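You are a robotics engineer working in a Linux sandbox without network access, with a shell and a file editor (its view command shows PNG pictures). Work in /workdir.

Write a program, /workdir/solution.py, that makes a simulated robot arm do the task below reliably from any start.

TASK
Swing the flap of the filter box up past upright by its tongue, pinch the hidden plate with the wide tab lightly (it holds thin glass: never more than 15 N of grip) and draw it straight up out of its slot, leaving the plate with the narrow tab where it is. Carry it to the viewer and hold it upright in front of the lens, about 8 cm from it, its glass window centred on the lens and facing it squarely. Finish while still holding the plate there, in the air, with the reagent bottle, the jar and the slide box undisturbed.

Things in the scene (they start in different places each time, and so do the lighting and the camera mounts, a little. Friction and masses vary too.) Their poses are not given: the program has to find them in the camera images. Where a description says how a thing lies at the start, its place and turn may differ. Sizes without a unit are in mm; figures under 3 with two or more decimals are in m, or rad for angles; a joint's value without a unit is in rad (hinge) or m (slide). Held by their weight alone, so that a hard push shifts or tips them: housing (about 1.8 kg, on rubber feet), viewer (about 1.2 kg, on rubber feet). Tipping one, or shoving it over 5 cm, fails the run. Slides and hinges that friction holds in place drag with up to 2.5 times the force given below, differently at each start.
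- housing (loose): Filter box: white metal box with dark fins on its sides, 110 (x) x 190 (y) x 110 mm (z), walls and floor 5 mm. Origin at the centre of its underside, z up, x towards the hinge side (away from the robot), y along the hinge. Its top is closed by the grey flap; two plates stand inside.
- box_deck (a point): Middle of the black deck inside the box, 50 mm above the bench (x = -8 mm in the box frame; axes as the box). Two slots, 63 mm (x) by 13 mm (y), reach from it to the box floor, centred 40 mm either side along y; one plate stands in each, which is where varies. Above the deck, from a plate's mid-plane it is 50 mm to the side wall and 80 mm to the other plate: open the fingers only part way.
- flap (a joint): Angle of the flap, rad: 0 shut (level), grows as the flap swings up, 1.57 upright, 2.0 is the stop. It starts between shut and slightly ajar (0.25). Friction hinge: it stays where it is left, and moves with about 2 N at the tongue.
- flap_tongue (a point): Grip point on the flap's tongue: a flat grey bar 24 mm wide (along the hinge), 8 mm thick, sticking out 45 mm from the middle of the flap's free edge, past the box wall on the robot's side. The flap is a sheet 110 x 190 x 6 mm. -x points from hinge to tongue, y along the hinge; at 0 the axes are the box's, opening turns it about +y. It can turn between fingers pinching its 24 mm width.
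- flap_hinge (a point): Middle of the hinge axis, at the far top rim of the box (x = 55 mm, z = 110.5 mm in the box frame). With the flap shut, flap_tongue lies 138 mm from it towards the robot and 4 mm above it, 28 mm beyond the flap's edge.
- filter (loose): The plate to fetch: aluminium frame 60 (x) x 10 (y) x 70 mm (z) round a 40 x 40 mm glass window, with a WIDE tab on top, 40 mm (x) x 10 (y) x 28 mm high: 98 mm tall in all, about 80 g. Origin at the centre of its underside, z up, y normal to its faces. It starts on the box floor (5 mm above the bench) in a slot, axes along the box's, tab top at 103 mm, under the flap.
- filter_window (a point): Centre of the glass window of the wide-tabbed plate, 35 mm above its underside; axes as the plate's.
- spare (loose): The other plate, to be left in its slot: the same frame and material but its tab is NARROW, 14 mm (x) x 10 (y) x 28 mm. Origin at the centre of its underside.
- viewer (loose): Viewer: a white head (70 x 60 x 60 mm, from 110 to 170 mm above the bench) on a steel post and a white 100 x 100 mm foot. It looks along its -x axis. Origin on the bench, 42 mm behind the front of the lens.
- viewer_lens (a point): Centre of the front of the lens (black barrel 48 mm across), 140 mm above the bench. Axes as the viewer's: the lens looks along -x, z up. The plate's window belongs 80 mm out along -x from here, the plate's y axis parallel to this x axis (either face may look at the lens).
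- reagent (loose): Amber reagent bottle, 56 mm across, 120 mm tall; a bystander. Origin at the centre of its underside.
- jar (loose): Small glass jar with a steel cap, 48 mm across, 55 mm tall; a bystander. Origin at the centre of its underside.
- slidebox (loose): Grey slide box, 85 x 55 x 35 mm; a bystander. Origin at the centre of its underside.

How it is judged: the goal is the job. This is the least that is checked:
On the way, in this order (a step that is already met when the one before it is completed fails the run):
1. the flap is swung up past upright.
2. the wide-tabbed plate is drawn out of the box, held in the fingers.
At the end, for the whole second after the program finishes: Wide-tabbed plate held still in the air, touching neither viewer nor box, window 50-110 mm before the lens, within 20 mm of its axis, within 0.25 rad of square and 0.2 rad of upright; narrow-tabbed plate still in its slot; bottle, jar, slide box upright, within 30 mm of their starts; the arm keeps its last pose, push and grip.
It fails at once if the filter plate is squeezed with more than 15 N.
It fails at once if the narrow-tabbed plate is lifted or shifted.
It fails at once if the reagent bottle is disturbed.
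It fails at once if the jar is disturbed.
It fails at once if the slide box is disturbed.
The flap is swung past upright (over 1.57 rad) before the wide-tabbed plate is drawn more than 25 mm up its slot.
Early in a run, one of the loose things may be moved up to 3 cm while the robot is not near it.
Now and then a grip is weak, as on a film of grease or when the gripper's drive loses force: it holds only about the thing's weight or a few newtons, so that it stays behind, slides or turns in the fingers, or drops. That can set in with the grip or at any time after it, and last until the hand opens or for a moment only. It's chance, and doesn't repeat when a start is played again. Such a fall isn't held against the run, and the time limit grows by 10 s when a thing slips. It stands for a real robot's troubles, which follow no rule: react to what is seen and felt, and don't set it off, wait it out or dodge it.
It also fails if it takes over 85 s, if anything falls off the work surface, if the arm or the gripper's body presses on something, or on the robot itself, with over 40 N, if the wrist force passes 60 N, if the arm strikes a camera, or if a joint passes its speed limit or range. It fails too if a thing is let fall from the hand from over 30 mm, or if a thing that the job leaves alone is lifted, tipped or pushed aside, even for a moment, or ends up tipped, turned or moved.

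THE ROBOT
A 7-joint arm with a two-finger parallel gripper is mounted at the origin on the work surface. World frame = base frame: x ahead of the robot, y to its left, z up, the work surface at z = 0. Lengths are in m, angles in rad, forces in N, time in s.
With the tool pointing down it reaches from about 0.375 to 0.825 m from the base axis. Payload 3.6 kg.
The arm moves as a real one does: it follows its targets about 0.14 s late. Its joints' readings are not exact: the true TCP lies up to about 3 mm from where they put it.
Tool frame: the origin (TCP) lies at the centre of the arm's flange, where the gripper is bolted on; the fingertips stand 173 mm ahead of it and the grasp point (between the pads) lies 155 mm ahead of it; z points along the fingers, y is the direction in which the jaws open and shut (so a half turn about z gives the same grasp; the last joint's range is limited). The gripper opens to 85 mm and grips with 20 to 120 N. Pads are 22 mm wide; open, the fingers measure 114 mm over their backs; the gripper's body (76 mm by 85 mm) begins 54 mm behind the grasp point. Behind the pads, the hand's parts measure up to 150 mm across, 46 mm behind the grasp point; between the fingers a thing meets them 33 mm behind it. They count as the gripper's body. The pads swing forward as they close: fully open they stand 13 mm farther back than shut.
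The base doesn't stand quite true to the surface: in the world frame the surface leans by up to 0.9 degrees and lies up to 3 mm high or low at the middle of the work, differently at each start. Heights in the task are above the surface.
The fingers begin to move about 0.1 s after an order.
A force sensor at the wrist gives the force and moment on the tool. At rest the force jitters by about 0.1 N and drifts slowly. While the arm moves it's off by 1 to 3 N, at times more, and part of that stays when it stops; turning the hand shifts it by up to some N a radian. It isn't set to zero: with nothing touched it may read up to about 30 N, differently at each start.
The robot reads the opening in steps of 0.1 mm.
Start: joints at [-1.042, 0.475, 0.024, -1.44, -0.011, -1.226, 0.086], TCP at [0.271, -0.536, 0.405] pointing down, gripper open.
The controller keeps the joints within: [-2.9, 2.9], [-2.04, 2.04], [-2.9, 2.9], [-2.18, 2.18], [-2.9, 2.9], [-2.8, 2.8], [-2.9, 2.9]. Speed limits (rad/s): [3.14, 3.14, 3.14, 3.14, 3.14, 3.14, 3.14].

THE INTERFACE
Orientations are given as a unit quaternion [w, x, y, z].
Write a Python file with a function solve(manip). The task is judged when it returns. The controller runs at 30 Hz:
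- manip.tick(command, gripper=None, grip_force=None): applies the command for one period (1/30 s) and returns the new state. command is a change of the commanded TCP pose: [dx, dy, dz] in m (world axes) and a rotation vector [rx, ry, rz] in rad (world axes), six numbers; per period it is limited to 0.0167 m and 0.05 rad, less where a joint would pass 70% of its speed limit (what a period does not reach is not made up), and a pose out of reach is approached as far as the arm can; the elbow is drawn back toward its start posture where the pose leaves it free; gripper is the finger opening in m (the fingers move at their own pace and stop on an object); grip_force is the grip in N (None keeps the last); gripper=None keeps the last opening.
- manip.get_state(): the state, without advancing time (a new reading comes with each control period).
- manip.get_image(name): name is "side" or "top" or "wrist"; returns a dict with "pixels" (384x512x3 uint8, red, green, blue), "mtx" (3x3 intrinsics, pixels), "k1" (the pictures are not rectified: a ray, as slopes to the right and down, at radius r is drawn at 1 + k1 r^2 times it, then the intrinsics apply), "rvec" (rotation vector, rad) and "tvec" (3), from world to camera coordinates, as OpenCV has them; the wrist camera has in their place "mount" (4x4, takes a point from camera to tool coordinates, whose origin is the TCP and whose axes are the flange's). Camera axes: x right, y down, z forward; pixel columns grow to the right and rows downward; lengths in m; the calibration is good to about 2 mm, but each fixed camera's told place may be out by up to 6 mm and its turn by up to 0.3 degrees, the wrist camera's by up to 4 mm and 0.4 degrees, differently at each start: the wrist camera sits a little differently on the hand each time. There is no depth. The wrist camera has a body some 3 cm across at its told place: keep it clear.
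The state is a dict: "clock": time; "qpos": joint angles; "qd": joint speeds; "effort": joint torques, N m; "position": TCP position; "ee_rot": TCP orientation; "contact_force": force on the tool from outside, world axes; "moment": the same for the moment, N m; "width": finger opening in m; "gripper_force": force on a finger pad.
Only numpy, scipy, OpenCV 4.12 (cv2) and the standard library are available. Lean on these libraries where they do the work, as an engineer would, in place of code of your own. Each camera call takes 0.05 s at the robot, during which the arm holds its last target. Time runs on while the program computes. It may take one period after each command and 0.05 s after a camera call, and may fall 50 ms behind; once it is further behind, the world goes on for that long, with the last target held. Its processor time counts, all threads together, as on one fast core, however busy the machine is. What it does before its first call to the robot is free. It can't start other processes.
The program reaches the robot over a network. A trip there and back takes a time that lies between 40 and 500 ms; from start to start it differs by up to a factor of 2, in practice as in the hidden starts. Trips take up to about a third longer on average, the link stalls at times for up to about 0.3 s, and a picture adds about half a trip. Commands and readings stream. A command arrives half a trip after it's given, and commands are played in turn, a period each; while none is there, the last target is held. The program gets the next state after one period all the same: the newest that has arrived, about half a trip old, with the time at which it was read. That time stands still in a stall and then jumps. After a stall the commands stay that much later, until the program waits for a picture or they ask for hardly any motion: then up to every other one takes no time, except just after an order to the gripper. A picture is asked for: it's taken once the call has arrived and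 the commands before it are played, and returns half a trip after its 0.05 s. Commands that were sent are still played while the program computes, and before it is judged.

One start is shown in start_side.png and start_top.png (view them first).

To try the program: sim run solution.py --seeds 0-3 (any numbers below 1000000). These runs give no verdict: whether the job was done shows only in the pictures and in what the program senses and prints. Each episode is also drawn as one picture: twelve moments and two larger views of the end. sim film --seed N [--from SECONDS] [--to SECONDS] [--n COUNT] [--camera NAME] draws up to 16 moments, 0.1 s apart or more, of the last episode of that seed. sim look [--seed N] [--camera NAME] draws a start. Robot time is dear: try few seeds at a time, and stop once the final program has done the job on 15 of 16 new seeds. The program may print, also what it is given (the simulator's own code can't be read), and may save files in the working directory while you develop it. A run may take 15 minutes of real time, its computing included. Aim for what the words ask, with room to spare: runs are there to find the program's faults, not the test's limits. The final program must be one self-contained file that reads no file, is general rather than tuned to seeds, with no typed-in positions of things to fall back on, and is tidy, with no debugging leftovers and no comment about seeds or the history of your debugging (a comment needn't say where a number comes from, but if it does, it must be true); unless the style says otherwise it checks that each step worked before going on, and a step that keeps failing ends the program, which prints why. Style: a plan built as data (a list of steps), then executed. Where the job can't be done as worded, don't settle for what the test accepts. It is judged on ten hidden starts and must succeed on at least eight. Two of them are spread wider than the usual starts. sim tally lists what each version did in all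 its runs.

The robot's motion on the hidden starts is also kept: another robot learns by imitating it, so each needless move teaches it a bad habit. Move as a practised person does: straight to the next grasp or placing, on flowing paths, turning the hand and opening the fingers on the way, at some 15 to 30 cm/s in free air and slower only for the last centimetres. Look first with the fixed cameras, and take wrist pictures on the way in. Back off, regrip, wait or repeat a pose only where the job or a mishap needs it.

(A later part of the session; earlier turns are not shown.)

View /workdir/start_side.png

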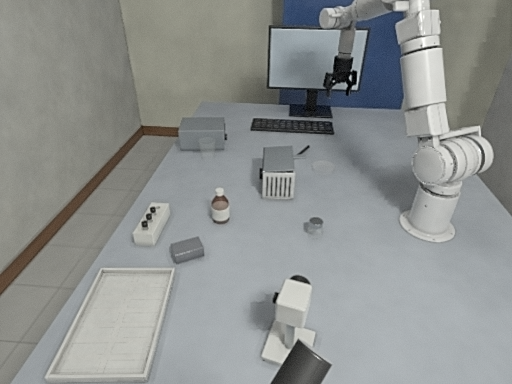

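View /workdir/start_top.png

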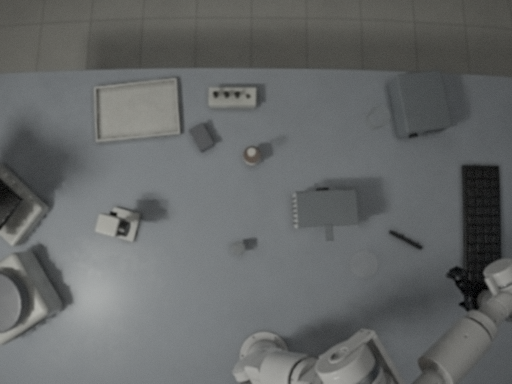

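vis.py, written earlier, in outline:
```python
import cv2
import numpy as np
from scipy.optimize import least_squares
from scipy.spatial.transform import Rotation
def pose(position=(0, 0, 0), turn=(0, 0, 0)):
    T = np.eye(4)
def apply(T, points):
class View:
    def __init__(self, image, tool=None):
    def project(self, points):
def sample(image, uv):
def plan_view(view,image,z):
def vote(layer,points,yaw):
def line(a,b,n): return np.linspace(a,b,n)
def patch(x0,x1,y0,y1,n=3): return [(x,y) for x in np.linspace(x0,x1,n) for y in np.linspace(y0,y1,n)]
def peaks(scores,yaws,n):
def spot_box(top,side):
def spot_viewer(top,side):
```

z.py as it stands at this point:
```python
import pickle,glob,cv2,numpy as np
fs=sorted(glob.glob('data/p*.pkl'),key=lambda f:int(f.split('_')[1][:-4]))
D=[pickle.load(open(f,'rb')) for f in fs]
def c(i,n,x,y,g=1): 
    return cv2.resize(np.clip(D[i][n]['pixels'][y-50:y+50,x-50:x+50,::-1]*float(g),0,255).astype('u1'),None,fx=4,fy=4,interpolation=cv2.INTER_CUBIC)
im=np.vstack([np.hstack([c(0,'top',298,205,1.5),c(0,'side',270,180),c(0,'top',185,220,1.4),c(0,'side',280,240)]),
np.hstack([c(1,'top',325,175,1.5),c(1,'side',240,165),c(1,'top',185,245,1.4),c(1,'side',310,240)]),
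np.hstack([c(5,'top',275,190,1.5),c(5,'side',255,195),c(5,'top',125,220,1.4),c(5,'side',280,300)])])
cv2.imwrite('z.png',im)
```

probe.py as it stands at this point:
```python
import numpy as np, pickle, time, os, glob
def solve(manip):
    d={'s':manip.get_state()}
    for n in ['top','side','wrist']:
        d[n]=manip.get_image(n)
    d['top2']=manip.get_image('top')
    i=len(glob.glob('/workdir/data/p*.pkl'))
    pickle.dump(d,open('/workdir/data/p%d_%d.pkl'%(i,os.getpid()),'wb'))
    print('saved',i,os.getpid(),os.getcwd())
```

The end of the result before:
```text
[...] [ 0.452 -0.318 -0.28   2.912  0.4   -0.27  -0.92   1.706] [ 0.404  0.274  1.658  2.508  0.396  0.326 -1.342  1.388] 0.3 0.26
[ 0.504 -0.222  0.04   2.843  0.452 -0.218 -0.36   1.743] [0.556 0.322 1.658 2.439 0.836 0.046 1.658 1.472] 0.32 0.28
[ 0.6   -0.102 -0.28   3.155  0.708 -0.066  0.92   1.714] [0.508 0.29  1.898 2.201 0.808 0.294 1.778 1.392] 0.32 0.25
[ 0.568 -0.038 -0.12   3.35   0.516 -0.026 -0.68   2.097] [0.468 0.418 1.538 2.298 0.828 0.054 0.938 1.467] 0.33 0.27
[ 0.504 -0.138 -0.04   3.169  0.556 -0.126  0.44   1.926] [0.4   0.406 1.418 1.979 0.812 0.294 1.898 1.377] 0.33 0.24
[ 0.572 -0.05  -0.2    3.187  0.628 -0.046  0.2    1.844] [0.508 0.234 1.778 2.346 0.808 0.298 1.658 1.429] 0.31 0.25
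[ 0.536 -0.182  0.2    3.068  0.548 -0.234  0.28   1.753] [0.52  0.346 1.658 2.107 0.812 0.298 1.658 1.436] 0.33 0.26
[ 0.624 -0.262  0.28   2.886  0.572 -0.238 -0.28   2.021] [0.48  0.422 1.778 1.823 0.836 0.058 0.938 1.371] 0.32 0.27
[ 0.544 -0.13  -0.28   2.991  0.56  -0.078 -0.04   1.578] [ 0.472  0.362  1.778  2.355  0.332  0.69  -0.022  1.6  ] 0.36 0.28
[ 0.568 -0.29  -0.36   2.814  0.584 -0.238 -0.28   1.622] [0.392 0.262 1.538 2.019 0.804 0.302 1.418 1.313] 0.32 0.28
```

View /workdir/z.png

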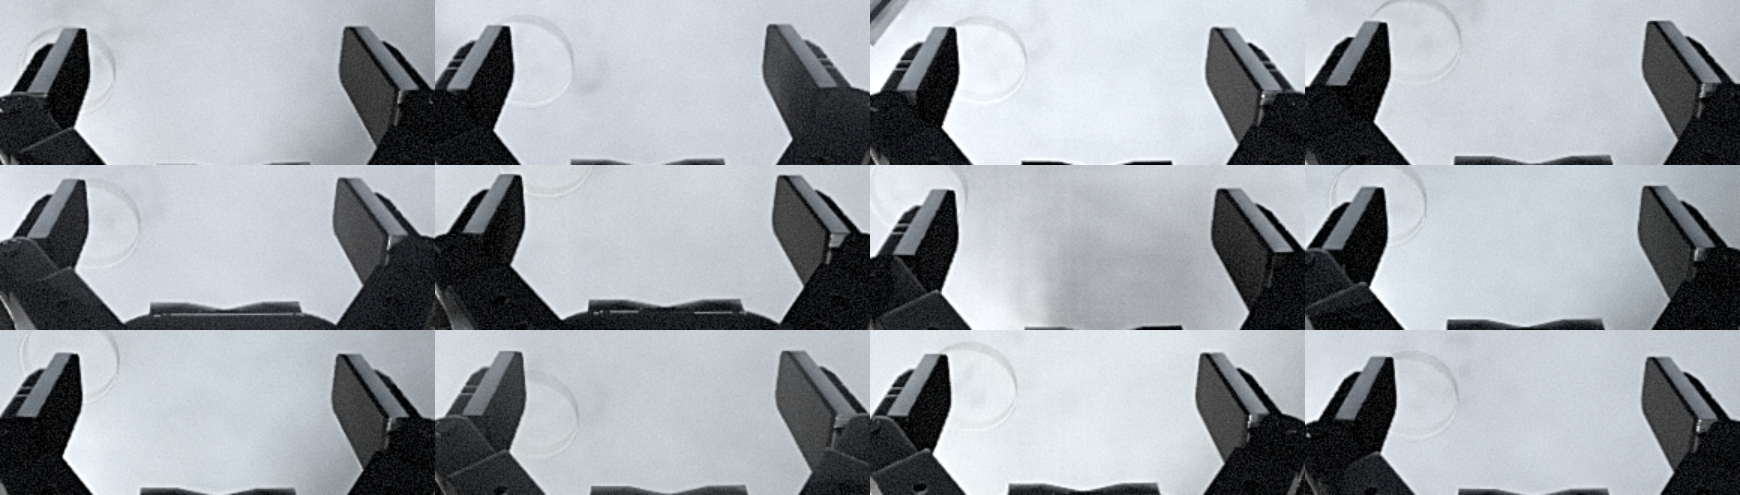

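```bash
cd /workdir; cat >> vis.py <<'E'

class Body:
    def __init__(self, blocks, marks=(), screens=(), spacing=0.008):
        edges=list(marks)
        for b in blocks:
            for a in range(3):
                i,j=(a+1)%3,(a+2)%3
                for u in b[i]:
                    for v in b[j]:
                        e=np.zeros((2,3)); e[:,a],e[:,i],e[:,j]=b[a],u,v; edges.append(e)
        P,Tn=[],[]
        for a,b in np.array(edges,float)/1000:
            L=np.linalg.norm(b-a); n=int(round(L/spacing))
            if L<0.009: continue
            P+=[a+(b-a)*(k+.5)/n for k in range(n)]; Tn+=[(b-a)/L]*n
        self.points,self.tangents=np.array(P).reshape(-1,3),np.array(Tn).reshape(-1,3)
        self.blocks=np.array([*blocks,*screens],float)/1000
    def hides(self,T,eye,points):
        inv=np.linalg.inv(T); o=apply(inv,eye); d=apply(inv,points)-o
        t=(self.blocks[None]+[3e-4,-3e-4]-o[:,None])/(d[:,None,:,None]+1e-12)
        near,far=t.min(-1).max(-1),t.max(-1).min(-1)
        return ((near<far)&(near<1)&(far>0)).any(1)
FINS=[[(x+s*2.5,y,z) for z in(15,95)] for x in np.linspace(-37.5,37.5,6) for s in(-1,1) for y in(-96,96)]
BOX=Body([((-55,55),(-95,95),(0,110))])
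FLAP=Body([((-110,0),(-95,95),(0,6))])
TONGUE=Body([((-155,-110),(-12,12),(0,8))],spacing=0.003)
HINGE=(0.055,0,0.1105)
def stand(p): return pose(p[:3],(0,0,p[3]))
def box_model(p):
    B=stand(p); F=B@pose(HINGE,(0,p[4],0))
    return [(BOX,B),(FLAP,F),(TONGUE,F)]
def outline(parts):
    return (np.vstack([apply(T,b.points) for b,T in parts]),np.vstack([b.tangents@T[:3,:3].T for b,T in parts]))
def visible(view,parts,screens=()):
    P,Tn=outline(parts); uv=view.project(P)
    n=(view.project(P+1e-3*Tn)-uv)@[[0,1],[-1,0]]; L=np.linalg.norm(n,axis=1)
    ok=(uv>4).all(1)&(uv<(507,379)).all(1)&(L>0.04)
    for b,T in [*parts,*screens]: ok&=~b.hides(T,view.camera[:3,3],P)
    idx=np.flatnonzero(ok)
    return idx,uv[idx],n[idx]/L[idx,None]
def find_edges(view,uv,n,reach):
    steps=np.arange(-np.ceil(reach)-1,np.ceil(reach)+1.1,0.5)
    at=uv[:,None]+steps[:,None]*n[:,None]; t=n@[[0,1],[-1,0]]
    lg=np.log(view.grey+25)
    prof=sum(sample(lg,at+k*t[:,None]) for k in(-1.5,-.5,.5,1.5))/4
    g=np.abs(prof[:,2:]-prof[:,:-2]); steps=steps[1:-1]
    a,b,c=g[:,:-2],g[:,1:-1],g[:,2:]; steps=steps[1:-1]
    w=np.where((b>=a)&(b>c),np.sqrt(b)*np.exp(-.5*(steps/reach*1.5)**2),0)
    k=w.argmax(1); r=np.arange(len(k)); a,b,c=a[r,k],b[r,k],c[r,k]
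    off=steps[k]+0.25*np.clip((a-c)/np.minimum(a-2*b+c,-1e-6),-1,1)
    return off,np.where(w[r,k]>0,np.clip((b-0.012)/0.03,0,1),0)
def fit(model,guess,sigma,views,slack,reaches=(4,3,2,1.5),screens=()):
    guess=np.array(guess,float); N=len(guess)
    sig=np.r_[sigma,np.repeat(slack,2)]; x0=np.r_[guess,np.zeros(2*len(views))]; x=np.zeros(len(sig))
    for reach in reaches:
        q=x0+x*sig; M=[]
        for k,v in enumerate(views):
            idx,uv,n=visible(v,model(q[:N]),screens); uv=uv+q[N+2*k:N+2*k+2]
            off,w=find_edges(v,uv,n,reach); M.append((idx,uv+off[:,None]*n,n,w))
        def misses(x):
            q=x0+x*sig; P=outline(model(q[:N]))[0]
            return np.concatenate([((v.project(P[i])+q[N+2*k:N+2*k+2]-uv)*n).sum(1) for k,(v,(i,uv,n,w)) in enumerate(zip(views,M))])
        W=np.concatenate([m[3] for m in M])
        def res(x):
            e=misses(x); s=reach/3
            return np.r_[np.sign(e)*s*np.sqrt(W*np.log1p((e/s)**2)),x]
        x=least_squares(res,x,max_nfev=5,method='trf').x
    q=x0+x*sig
    return q[:N],float(np.mean(W*(np.abs(misses(x))<1))),q[N:]
def draw(view,parts,shift=(0,0),half=60,z=5,screens=(),c=None):
    idx,uv,n=visible(view,parts,screens); uv=uv+shift
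    c=np.array(c if c is not None else uv.mean(0)).astype(int); 
    im=cv2.getRectSubPix(np.ascontiguousarray(view.rgb[...,::-1]),(2*half+1,2*half+1),(float(c[0]),float(c[1])))
    im=cv2.resize(cv2.convertScaleAbs(im,alpha=230/np.percentile(im,99)),None,fx=z,fy=z,interpolation=cv2.INTER_CUBIC)
    for p in ((uv-c+half+.5)*z-.5): cv2.circle(im,(int(p[0]*4),int(p[1]*4)),4,(0,0,255),-1,cv2.LINE_AA,2)
    return im
E
cat > mot.py <<'E'
from vis import *
from scipy.spatial.transform import Slerp
DT=1/30
GRASP=pose((0,0,0.155))
def tool_of(s):
    T=np.eye(4); T[:3,:3]=Rotation.from_quat(np.roll(s['ee_rot'],-1)).as_matrix(); T[:3,3]=s['position']; return T
def hand(point,yaw,tilt=0):
    return pose(point,(0,0,yaw))@pose(turn=(0,-tilt,0))@pose(turn=(np.pi,0,0))
class Arm:
    def __init__(s,m): s.m=m; s.state=m.get_state(); s.target=tool_of(s.state); s.log=[]
    def step(s,T=None,**k):
        T=s.target if T is None else T
        d=np.r_[T[:3,3]-s.target[:3,3],Rotation.from_matrix(T[:3,:3]@s.target[:3,:3].T).as_rotvec()]
        s.state=s.m.tick(d,**k); s.target=T; s.log.append((T,s.state))
    def wait(s,t,**k):
        for _ in range(int(t/DT)): s.step(**k); k={}
    def go(s,H,v=0.15,**k):
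        A=s.target; B=H@np.linalg.inv(GRASP); A0=A@GRASP
        rv=Rotation.from_matrix(B[:3,:3]@A[:3,:3].T).as_rotvec()
        n=int(max(np.linalg.norm(H[:3,3]-A0[:3,3])/v,np.linalg.norm(rv)/0.6,0.3)/DT)
        for i in range(1,n+1):
            u=i/n; u=u*u*(3-2*u); T=pose(turn=rv*u)@A0; T[:3,3]=A0[:3,3]+u*(H[:3,3]-A0[:3,3]); s.step(T@np.linalg.inv(GRASP),**k); k={}
E
cat > t2.py <<'E'
from vis import *
import pickle,glob,time
fs=sorted(glob.glob('data/p*.pkl'),key=lambda f:int(f.split('_')[1][:-4]))
D=[pickle.load(open(f,'rb')) for f in fs]
np.set_printoptions(precision=3,suppress=True,linewidth=200)
I=[]
for d in D:
    t,s=View(d['top']),View(d['side'])
    b=spot_box(t,s)[0]; t0=time.time()
    R=[fit(box_model,[b[0],b[1],0,b[2],a],[.02,.02,.004,.1,.1],[t,s],[1.5,1.5]) for a in (.03,.12,.21)]
    p,q,sh=max(R,key=lambda r:r[1]); print(p,q,sh,[round(r[0][4],3) for r in R],time.time()-t0)
    I.append(np.hstack([draw(t,box_model(p),sh[:2],40,3),draw(s,box_model(p),sh[2:],40,3)]))
cv2.imwrite('z.png',np.vstack([np.hstack(I[3*r:3*r+3]) for r in range(4)]))
E
python3 t2.py
```

View /workdir/z.png

```text
[ 0.511 -0.117  0.001 -0.338 -0.002] 0.8664318919181824 [ 0.314 -0.847  0.894  0.423] [np.float64(-0.008), np.float64(-0.002), np.float64(0.136)] 0.4722151756286621
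[ 0.633 -0.191 -0.003  0.322  0.229] 0.8013392090797424 [-0.597  1.848  0.835 -0.444] [np.float64(0.159), np.float64(0.226), np.float64(0.229)] 0.42470359802246094
[ 0.453 -0.316 -0.001 -0.269  0.138] 0.8474063873291016 [ 0.237  0.028 -0.66   1.477] [np.float64(0.079), np.float64(0.138), np.float64(0.096)] 0.5313971042633057
[ 0.499 -0.22   0.003  0.053  0.137] 0.774550199508667 [ 0.544 -0.912 -0.12   0.476] [np.float64(0.075), np.float64(0.136), np.float64(0.137)] 0.38276195526123047
[ 0.603 -0.102  0.002 -0.283  0.177] 0.810947597026825 [-0.4    0.414 -1.034  0.403] [np.float64(0.089), np.float64(0.157), np.float64(0.177)] 0.5977263450622559
[ 0.563 -0.04   0.002 -0.151  0.221] 0.8488693833351135 [-0.723  0.544  0.338  0.735] [np.float64(0.085), np.float64(0.161), np.float64(0.221)] 0.5894849300384521
[ 0.504 -0.138 -0.001 -0.093  0.212] 0.7930216789245605 [-0.086  0.248  0.529 -0.82 ] [np.float64(0.072), np.float64(0.155), np.float64(0.212)] 0.5376262664794922
[ 0.573 -0.047  0.001 -0.189  0.07 ] 0.8303537964820862 [ 0.112  0.512 -0.85  -0.106] [np.float64(0.035), np.float64(0.066), np.float64(0.07)] 0.36868739128112793
[ 0.535 -0.18   0.003  0.203  0.049] 0.8359379172325134 [ 0.111 -0.369 -0.319 -0.255] [np.float64(0.049), np.float64(0.05), np.float64(0.123)] 0.42113471031188965
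[ 0.623 -0.258 -0.005  0.202  0.172] 0.7421918511390686 [ 0.474 -0.325  0.859  0.649] [np.float64(0.17), np.float64(0.172), np.float64(0.235)] 0.39844846725463867
[ 0.543 -0.127 -0.001 -0.249  0.159] 0.7334879636764526 [ 1.165 -0.091  0.097  0.321] [np.float64(0.085), np.float64(0.159), np.float64(0.166)] 0.4766383171081543
[ 0.573 -0.286  0.002 -0.328  0.054] 0.8262143731117249 [ 1.029  1.129 -2.305 -0.447] [np.float64(-0.005), np.float64(0.015), np.float64(0.054)] 0.4076368808746338
```

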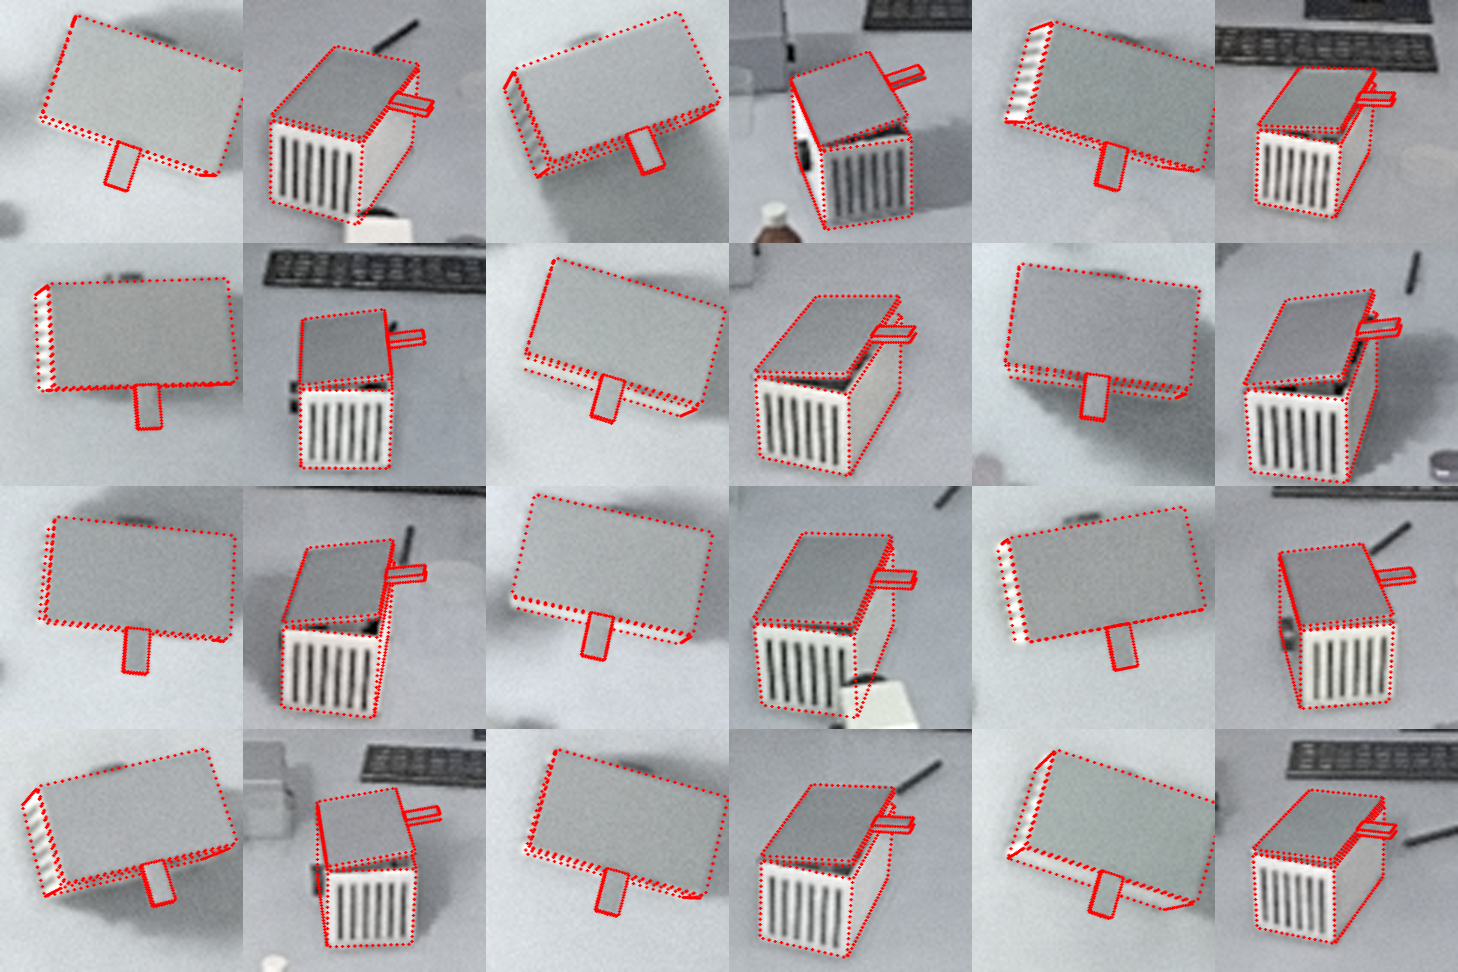

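```bash
cd /workdir; cat > explore.py <<'E'
import sys,pickle; sys.path.insert(0,'/workdir')
from mot import *
np.set_printoptions(precision=4,suppress=True,linewidth=200)
def solve(m):
    a=Arm(m); P={}
    def pic(k,n='wrist'):
        a.wait(0.3); im=m.get_image(n); s=m.get_state(); P[k]=(im,s)
        print(k,round(s['clock'],1),'err',tool_of(s)[:3,3]-a.target[:3,3],'q',s['qpos'].round(2),s['contact_force'].round(1),s['width'])
    pic('top','top');pic('side','side');pic('w0')
    t,s=View(P['top'][0]),View(P['side'][0]); b=spot_box(t,s)[0]; v=spot_viewer(t,s)[0]
    p=max([fit(box_model,[b[0],b[1],0,b[2],x],[.02,.02,.004,.1,.1],[t,s],[1.5,1.5]) for x in (.03,.12,.21)],key=lambda r:r[1])[0]
    print(p,v); B=stand(p); yaw=p[3]
    tg=lambda th:apply(B@pose(HINGE,(0,th,0)),(-.138,0,.004))
    a.go(hand(tg(p[4])+(0,0,.09),yaw),.25); pic('hover')
    a.go(hand(tg(p[4])+(0,0,.04),yaw),gripper=.055); pic('hover2')
    a.go(hand(tg(p[4]),yaw),.08); pic('at')
    a.step(gripper=0.0,grip_force=8)
    for i in range(45):
        a.step(); print((round(a.state['width']*1e3,1),round(a.state['gripper_force'],1)),end=' ')
    print(); pic('grip'); w=a.state['width']
    a.wait(.6,gripper=w+.003)
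    for d in np.r_[np.arange(2,-3.1,-.25)]:
        a.wait(.4,gripper=w+d/1e3); print(round(w*1e3+d,2),round(a.state['width']*1e3,1),round(a.state['gripper_force'],1),a.state['contact_force'].round(1))
    a.wait(.3,gripper=0,grip_force=20)
    for i,th in enumerate(p[4]+(1.9-p[4])*(1-np.cos(np.linspace(0,np.pi,90)))/2):
        a.step(hand(tg(th),yaw)@np.linalg.inv(GRASP))
        if i%8==0: print(round(th,2),a.state['contact_force'].round(1),round(a.state['width']*1e3,1),round(a.state['gripper_force'],1))
    pic('swung'); pic('side2','side'); a.wait(.5,gripper=.05)
    a.go(hand(apply(B,(-.01,0,.24)),yaw,0.0)); pic('in0');pic('top2','top')
    a.go(hand(apply(B,(-.008,0,.19)),yaw,0.2)); pic('in1')
    a.go(hand(apply(B,(-.008,.04,.15)),yaw,0.2),gripper=.035); pic('in2')
    a.go(hand(apply(B,(-.03,.04,.27)),yaw,0.2))
    V=stand([v[0],v[1],0,v[2]])
    a.go(hand(apply(V,(-.17,0,.26)),v[2]-np.pi/2,0.2),.25); pic('v0')
    a.go(hand(apply(V,(-.122,0,.2)),v[2]-np.pi/2,0.2)); pic('v1')
    pickle.dump((P,p,v,a.log),open('/workdir/data/e_%d.pkl'%(p[0]*1e3),'wb'))
E
sim run explore.py --seeds 0; cat > show.py <<'E'
import pickle,sys,cv2,numpy as np
P=pickle.load(open(sys.argv[1],'rb'))[0]
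I=[P[k][0]['pixels'][...,::-1] for k in sys.argv[2:]]
cv2.imwrite('z.png',np.vstack([np.hstack(I[i:i+3]) for i in range(0,len(I),3)]))
E
python3 show.py data/e_*.pkl hover hover2 at grip swung side2 in0 in1 in2 top2 v0 v1
```

View /workdir/z.png

```text
seed 0: ran (32.54 s, 0.31 s of it while the program computed)
  peaks (forces smoothed over 0.04 s; joint_speed as a share of its limit): {'wrist_N': 10.82, 'joint_speed': 0.44}
  printed:
    top 0.6 err [ 0. -0.  0.] q [-1.04  0.48  0.03 -1.44 -0.01 -1.23  0.09] [  5.9  11.7 -19.7] 0.085455
    side 1.2 err [ 0. -0.  0.] q [-1.04  0.48  0.03 -1.44 -0.01 -1.23  0.09] [  6.3  11.6 -19.6] 0.085455
    w0 1.9 err [ 0. -0.  0.] q [-1.04  0.48  0.03 -1.44 -0.01 -1.23  0.09] [  6.   11.8 -19.7] 0.085455
    [ 0.5116 -0.1169  0.0008 -0.3389 -0.0038] (np.float64(0.47200000000000025), np.float64(0.23000000000000087), np.float64(1.6584073464102111), np.float32(2.3946035))
    hover 4.7 err [-0.0045 -0.0012  0.0023] q [-0.26  0.19  0.18 -1.97 -0.05 -0.98  0.29] [  3.1  11.3 -19.9] 0.085455
    hover2 5.7 err [-0.0036 -0.0013  0.003 ] q [-0.2   0.27  0.12 -2.03 -0.05 -0.85  0.29] [  2.7  11.3 -19.9] 0.054945
    at 6.8 err [-0.0048 -0.0011  0.0021] q [-0.15  0.34  0.06 -2.06 -0.04 -0.74  0.28] [  3.   11.1 -20. ] 0.054945
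    (54.9, 0.0) (54.9, 0.0) (54.9, 0.0) (54.9, 0.0) (54.9, 0.0) (54.9, 0.0) (54.9, 0.0) (53.6, 0.0) (49.1, 0.0) (44.3, 0.0) (39.3, 0.0) (34.3, 0.0) (30.5, 0.0) (25.5, 0.0) (23.5, 25.2) (23.5, 25.2) (23.5, 25.1) (23.5, 25.2) (23.5, 25.2) (23.5, 25.1) (23.5, 25.1) (23.5, 25.1) (23.5, 25.1) (23.5, 25.1) (23.5, 25.1) (23.5, 25.1) (23.5, 25.2) (23.5, 25.2) (23.5, 25.2) (23.5, 25.2) (23.5, 25.2) (23.5, 25.2) (23.5, 25.2) (23.5, 25.3) (23.5, 25.3) (23.5, 25.3) (23.5, 25.3) (23.5, 25.3) (23.5, 25.3) (23.5, 25.3) (23.5, 25.3) (23.5, 25.3) (23.5, 25.3) (23.5, 25.3) (23.5, 25.3) 
    grip 9.0 err [-0.0041 -0.0014  0.0024] q [-0.08  0.35 -0.02 -2.04  0.   -0.74  0.24] [ -2.1  11.1 -19.1] 0.02349
    25.49 25.5 0.0 [  2.8  11.1 -20.3]
    25.24 25.2 0.0 [  3.2  11.1 -19.7]
    24.99 25.0 0.0 [  2.9  11.  -19.8]
    24.74 24.7 0.2 [  3.   10.8 -19.6]
    24.49 24.4 0.2 [  2.7  10.7 -19.3]
    24.24 24.3 0.3 [  2.7  10.5 -19.6]
    23.99 24.0 2.9 [  2.5  10.4 -19.2]
    23.74 23.9 7.2 [  2.8  10.2 -19. ]
    23.49 23.8 12.2 [  2.6   9.9 -18.9]
    23.24 23.6 17.6 [  2.6   9.9 -18.9]
    22.99 23.5 19.9 [  2.7  10.  -18.8]
    22.74 23.5 19.9 [  2.6   9.2 -19.2]
    22.49 23.5 19.8 [  2.4   8.4 -19.4]
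    22.24 23.5 19.8 [  2.4   8.3 -19.8]
    21.99 23.5 19.7 [  2.4   8.1 -19.8]
    21.74 23.5 19.8 [  2.3   7.3 -20. ]
    21.49 23.5 19.8 [  2.    6.5 -20. ]
    21.24 23.5 19.8 [  2.3   6.4 -20. ]
    20.99 23.5 19.8 [  2.2   6.3 -20. ]
    20.74 23.5 19.8 [  2.    6.8 -19.9]
    20.49 23.5 19.8 [  2.3   6.5 -19.8]
    -0.0 [  2.1   6.6 -20. ] 23.5 19.8
    0.03 [  2.    6.4 -19.9] 23.5 19.8
    0.14 [  2.4   7.  -22.3] 23.5 19.7
    0.32 [  2.7   7.3 -24.1] 23.5 19.8
    0.54 [  3.4   8.7 -25. ] 23.5 19.9
    0.8 [  3.9  10.4 -25.8] 23.5 20.2
    1.07 [  4.6   9.1 -26.8] 23.5 20.9
    1.32 [  2.9   9.4 -29.6] 23.5 21.1
    1.55 [  0.3   9.4 -26.9] 23.5 21.3
    1.73 [ -2.2   9.3 -22.9] 23.5 21.9
    1.85 [ -1.8   9.  -15.1] 23.5 23.0
    1.9 [  0.1   9.4 -12.4] 23.5 23.7
    swung 22.0 err [-0.0046 -0.0024  0.0063] q [-0.17  0.53 -0.01 -1.37 -0.   -1.24  0.18] [  0.8   8.6 -12.9] 0.02349
    side2 22.6 err [-0.0042 -0.0025  0.0062] q [-0.17  0.53 -0.   -1.37 -0.01 -1.24  0.18] [  0.7   8.5 -12.9] 0.02349
    in0 24.7 err [-0.0038 -0.0013  0.0024] q [-0.1   0.32 -0.04 -1.69  0.01 -1.12  0.2 ] [  3.   11.6 -19.8] 0.04995
    top2 25.3 err [-0.0039 -0.0012  0.0026] q [-0.1   0.32 -0.04 -1.69  0.01 -1.12  0.2 ] [  2.9  11.3 -19.8] 0.04995
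    in1 26.3 err [-0.0038 -0.0012  0.0028] q [-0.03  0.29 -0.09 -1.92 -0.03 -0.74  0.25] [  3.   11.1 -20.5] 0.04995
    in2 27.4 err [-0.0039 -0.0014  0.0027] q [ 0.05  0.36 -0.1  -1.95 -0.05 -0.64  0.35] [  3.1  11.5 -20.5] 0.034965
    v0 29.9 err [-0.0043 -0.001   0.0033] q [ 0.24  0.14 -0.   -1.9  -0.04 -0.9   0.18] [  2.1  10.4 -20.8] 0.034965
    v1 31.1 err [-0.0041 -0.0008  0.0026] q [ 0.36  0.22 -0.01 -1.98 -0.08 -0.74  0.32] [  1.8  10.1 -20.4] 0.034965
seed 0 drawn, picture: /workdir/pics/film_13_0.png
1 run
```

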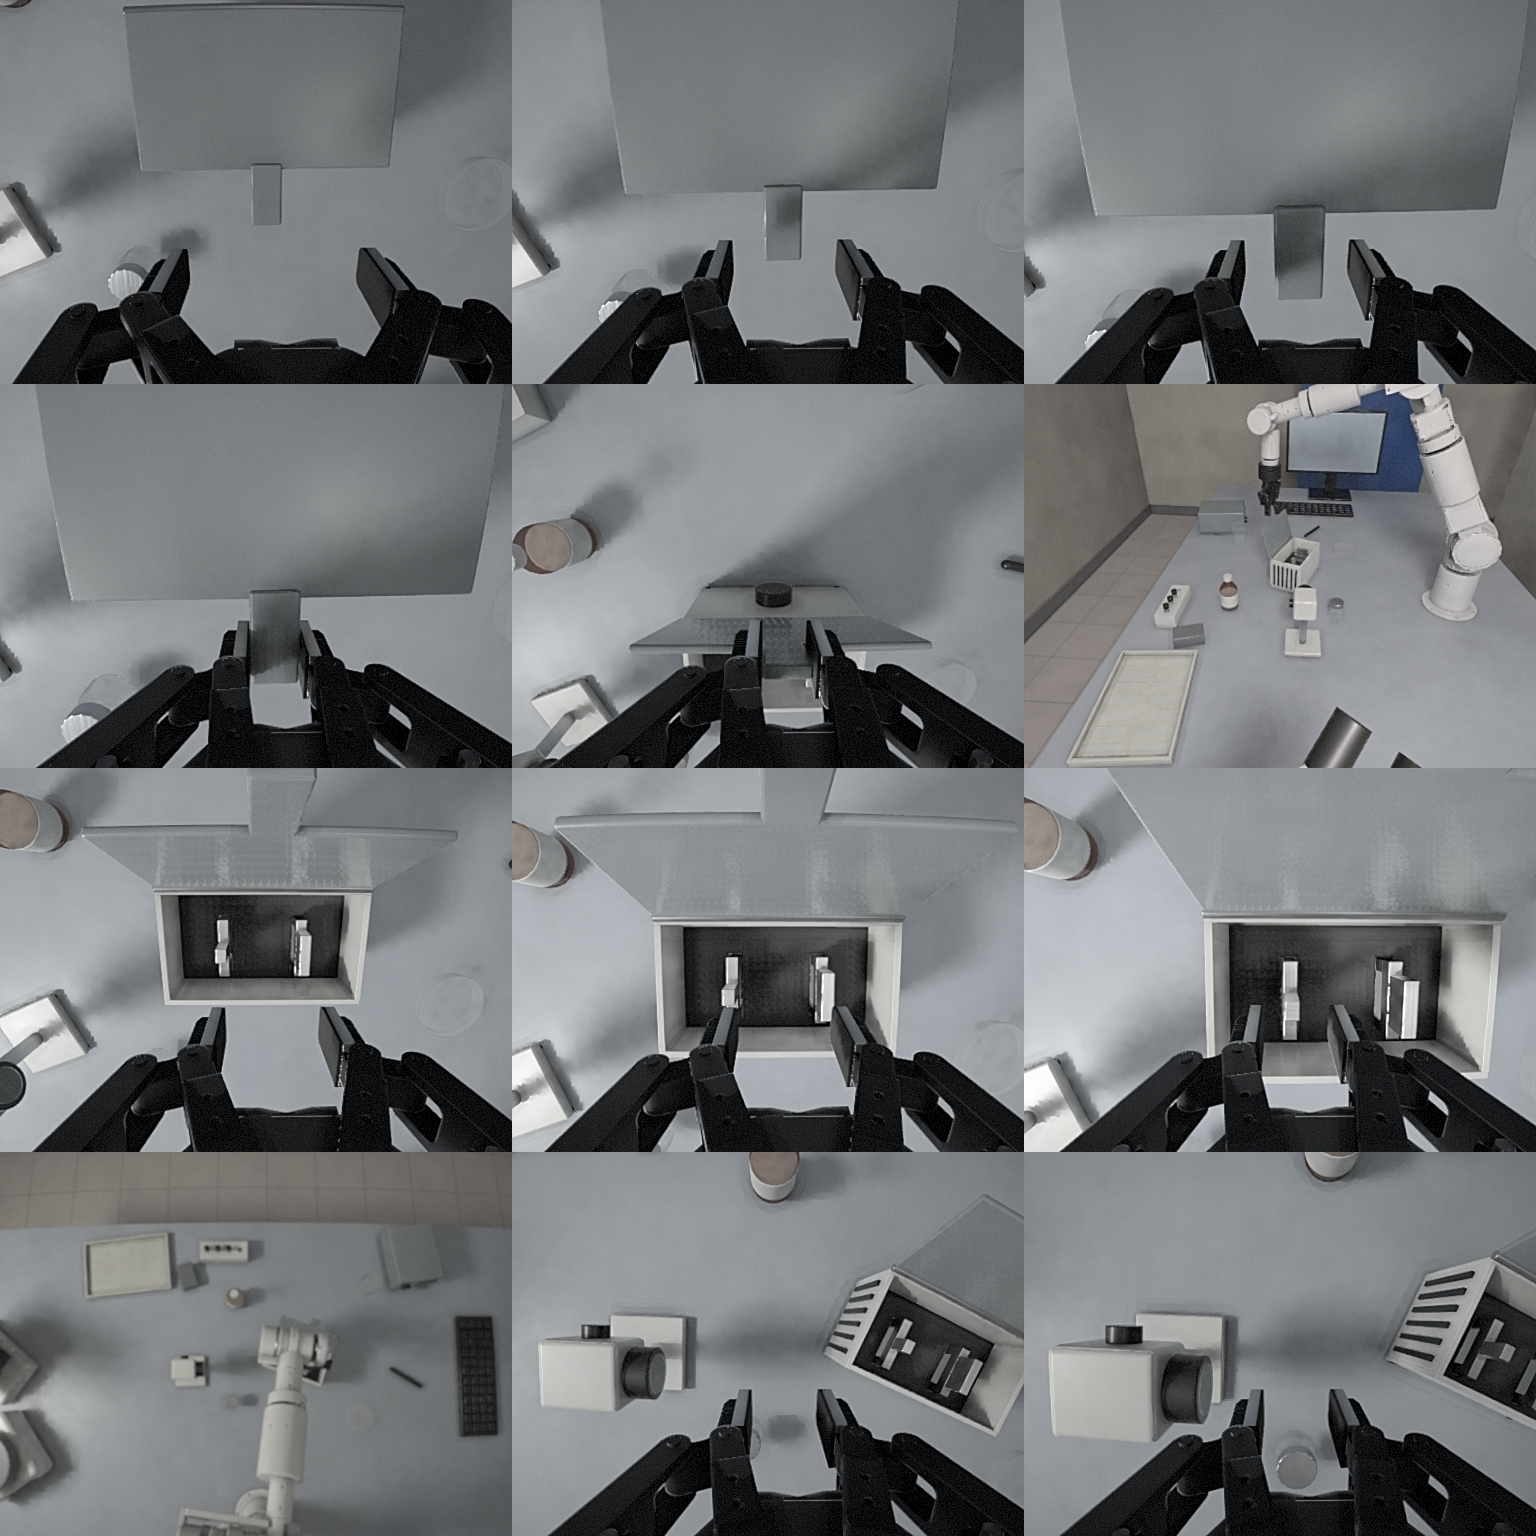

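```bash
cd /workdir; cat > z.py <<'E'
import pickle,glob,cv2,numpy as np
from mot import *
np.set_printoptions(precision=4,suppress=True,linewidth=200)
P,p,v,log=pickle.load(open('data/e_511.pkl','rb'))
def c(k,x,y,h=100,z=4): return cv2.resize(P[k][0]['pixels'][y-h:y+h,x-h:x+h,::-1],None,fx=z,fy=z,interpolation=cv2.INTER_CUBIC)
cv2.imwrite('z.png',np.vstack([np.hstack([c('in0',265,170),c('in2',320,230)]),np.hstack([c('v1',120,220),c('hover',270,250)])]))
for T,s in log[20:130:4]: print(round(s['clock'],2),T[:3,3],tool_of(s)[:3,3],s['qpos'][:4],Rotation.from_matrix(tool_of(s)[:3,:3]@T[:3,:3].T).as_rotvec())
E
python3 z.py
```

View /workdir/z.png

```text
1.32 [ 0.2744 -0.5343  0.4021] [ 0.2745 -0.5344  0.4021] [-1.0386  0.4792  0.0264 -1.4403] [-0.0001 -0.0001  0.0001]
1.47 [ 0.2744 -0.5343  0.4021] [ 0.2745 -0.5344  0.4021] [-1.0385  0.4792  0.0264 -1.4403] [-0.0001 -0.0001  0.    ]
2.27 [ 0.275  -0.5327  0.4019] [ 0.2745 -0.5344  0.4021] [-1.0385  0.4792  0.0264 -1.4403] [-0.0001 -0.0001 -0.0028]
2.38 [ 0.2795 -0.5201  0.4007] [ 0.2745 -0.5344  0.4021] [-1.0385  0.4792  0.0264 -1.4403] [ 0.0001 -0.0001 -0.0242]
2.53 [ 0.2878 -0.4968  0.3985] [ 0.2745 -0.5343  0.4021] [-1.0385  0.4792  0.0264 -1.4404] [ 0.0003 -0.0001 -0.0638]
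2.65 [ 0.2993 -0.4648  0.3955] [ 0.2727 -0.5306  0.4023] [-1.0376  0.47    0.0264 -1.455 ] [-0.003  -0.0007 -0.1152]
2.8 [ 0.3132 -0.426   0.3918] [ 0.2772 -0.5111  0.4015] [-1.013  0.442  0.026 -1.502] [-0.0025  0.0024 -0.1518]
2.93 [ 0.3288 -0.3823  0.3876] [ 0.2894 -0.484   0.3993] [-0.9736  0.4085  0.0319 -1.5593] [-0.0041 -0.0005 -0.1774]
3.07 [ 0.3454 -0.3357  0.3832] [ 0.3004 -0.4508  0.3963] [-0.9274  0.3678  0.0392 -1.6291] [-0.0044 -0.0004 -0.2014]
3.19 [ 0.3624 -0.288   0.3787] [ 0.3151 -0.4123  0.3929] [-0.8702  0.3261  0.0522 -1.6994] [-0.0039 -0.0016 -0.2161]
3.33 [ 0.3791 -0.2414  0.3742] [ 0.3325 -0.3647  0.3886] [-0.7956  0.2799  0.0713 -1.7767] [-0.0038 -0.0023 -0.2148]
3.47 [ 0.3946 -0.1977  0.3701] [ 0.3501 -0.3172  0.3842] [-0.7169  0.2415  0.0945 -1.8415] [-0.0036 -0.0028 -0.2086]
3.6 [ 0.4085 -0.1589  0.3664] [ 0.3688 -0.2676  0.3798] [-0.6298  0.2111  0.1223 -1.8946] [-0.0032 -0.0034 -0.1884]
3.73 [ 0.4199 -0.1268  0.3633] [ 0.3845 -0.2224  0.3755] [-0.5497  0.1905  0.1508 -1.934 ] [-0.0033 -0.0034 -0.1662]
3.87 [ 0.4282 -0.1035  0.3611] [ 0.399  -0.1808  0.3716] [-0.4735  0.1797  0.1781 -1.9596] [-0.0033 -0.0036 -0.135 ]
3.99 [ 0.4327 -0.091   0.3599] [ 0.4106 -0.1469  0.3684] [-0.4094  0.1772  0.1993 -1.9727] [-0.0034 -0.0038 -0.0988]
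4.12 [ 0.4333 -0.0893  0.3598] [ 0.4202 -0.118   0.3667] [-0.3523  0.1772  0.2143 -1.978 ] [-0.0044 -0.0062 -0.0527]
4.26 [ 0.4333 -0.0893  0.3598] [ 0.4264 -0.0986  0.3658] [-0.3097  0.1791  0.2191 -1.9784] [-0.0053 -0.0084 -0.0196]
4.74 [ 0.4333 -0.0893  0.3584] [ 0.4288 -0.0905  0.3621] [-0.2581  0.1916  0.1827 -1.9736] [-0.0058 -0.0006 -0.005 ]
4.88 [ 0.4333 -0.0893  0.3348] [ 0.4291 -0.0906  0.3622] [-0.2567  0.1921  0.1809 -1.9726] [-0.0055 -0.0014 -0.0053]
5.03 [ 0.4333 -0.0893  0.3112] [ 0.4294 -0.0906  0.3619] [-0.2551  0.1931  0.1791 -1.9723] [-0.0055 -0.0021 -0.0053]
5.16 [ 0.4333 -0.0893  0.3098] [ 0.4316 -0.0905  0.3497] [-0.2446  0.2114  0.1683 -1.9853] [-0.0041 -0.0108 -0.0058]
5.28 [ 0.4333 -0.0893  0.3098] [ 0.4313 -0.0905  0.327 ] [-0.2314  0.244   0.1545 -2.013 ] [-0.0032 -0.0068 -0.0063]
5.77 [ 0.4333 -0.0893  0.3076] [ 0.4296 -0.0905  0.3126] [-0.1998  0.2677  0.1182 -2.0276] [-0.0058 -0.003  -0.0047]
5.9 [ 0.4333 -0.0893  0.294 ] [ 0.4295 -0.0905  0.3125] [-0.1992  0.2679  0.1174 -2.0276] [-0.0055 -0.0028 -0.0049]
6.03 [ 0.4333 -0.0893  0.2777] [ 0.4297 -0.0906  0.3114] [-0.1964  0.2702  0.1141 -2.0282] [-0.0055 -0.0034 -0.005 ]
6.17 [ 0.4333 -0.0893  0.2698] [ 0.4296 -0.0906  0.3029] [-0.1886  0.2842  0.1051 -2.0367] [-0.0053 -0.0028 -0.0051]
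6.29 [ 0.4333 -0.0893  0.2698] [ 0.4295 -0.0905  0.2896] [-0.1795  0.3067  0.0948 -2.0497] [-0.0049 -0.002  -0.0053]
```

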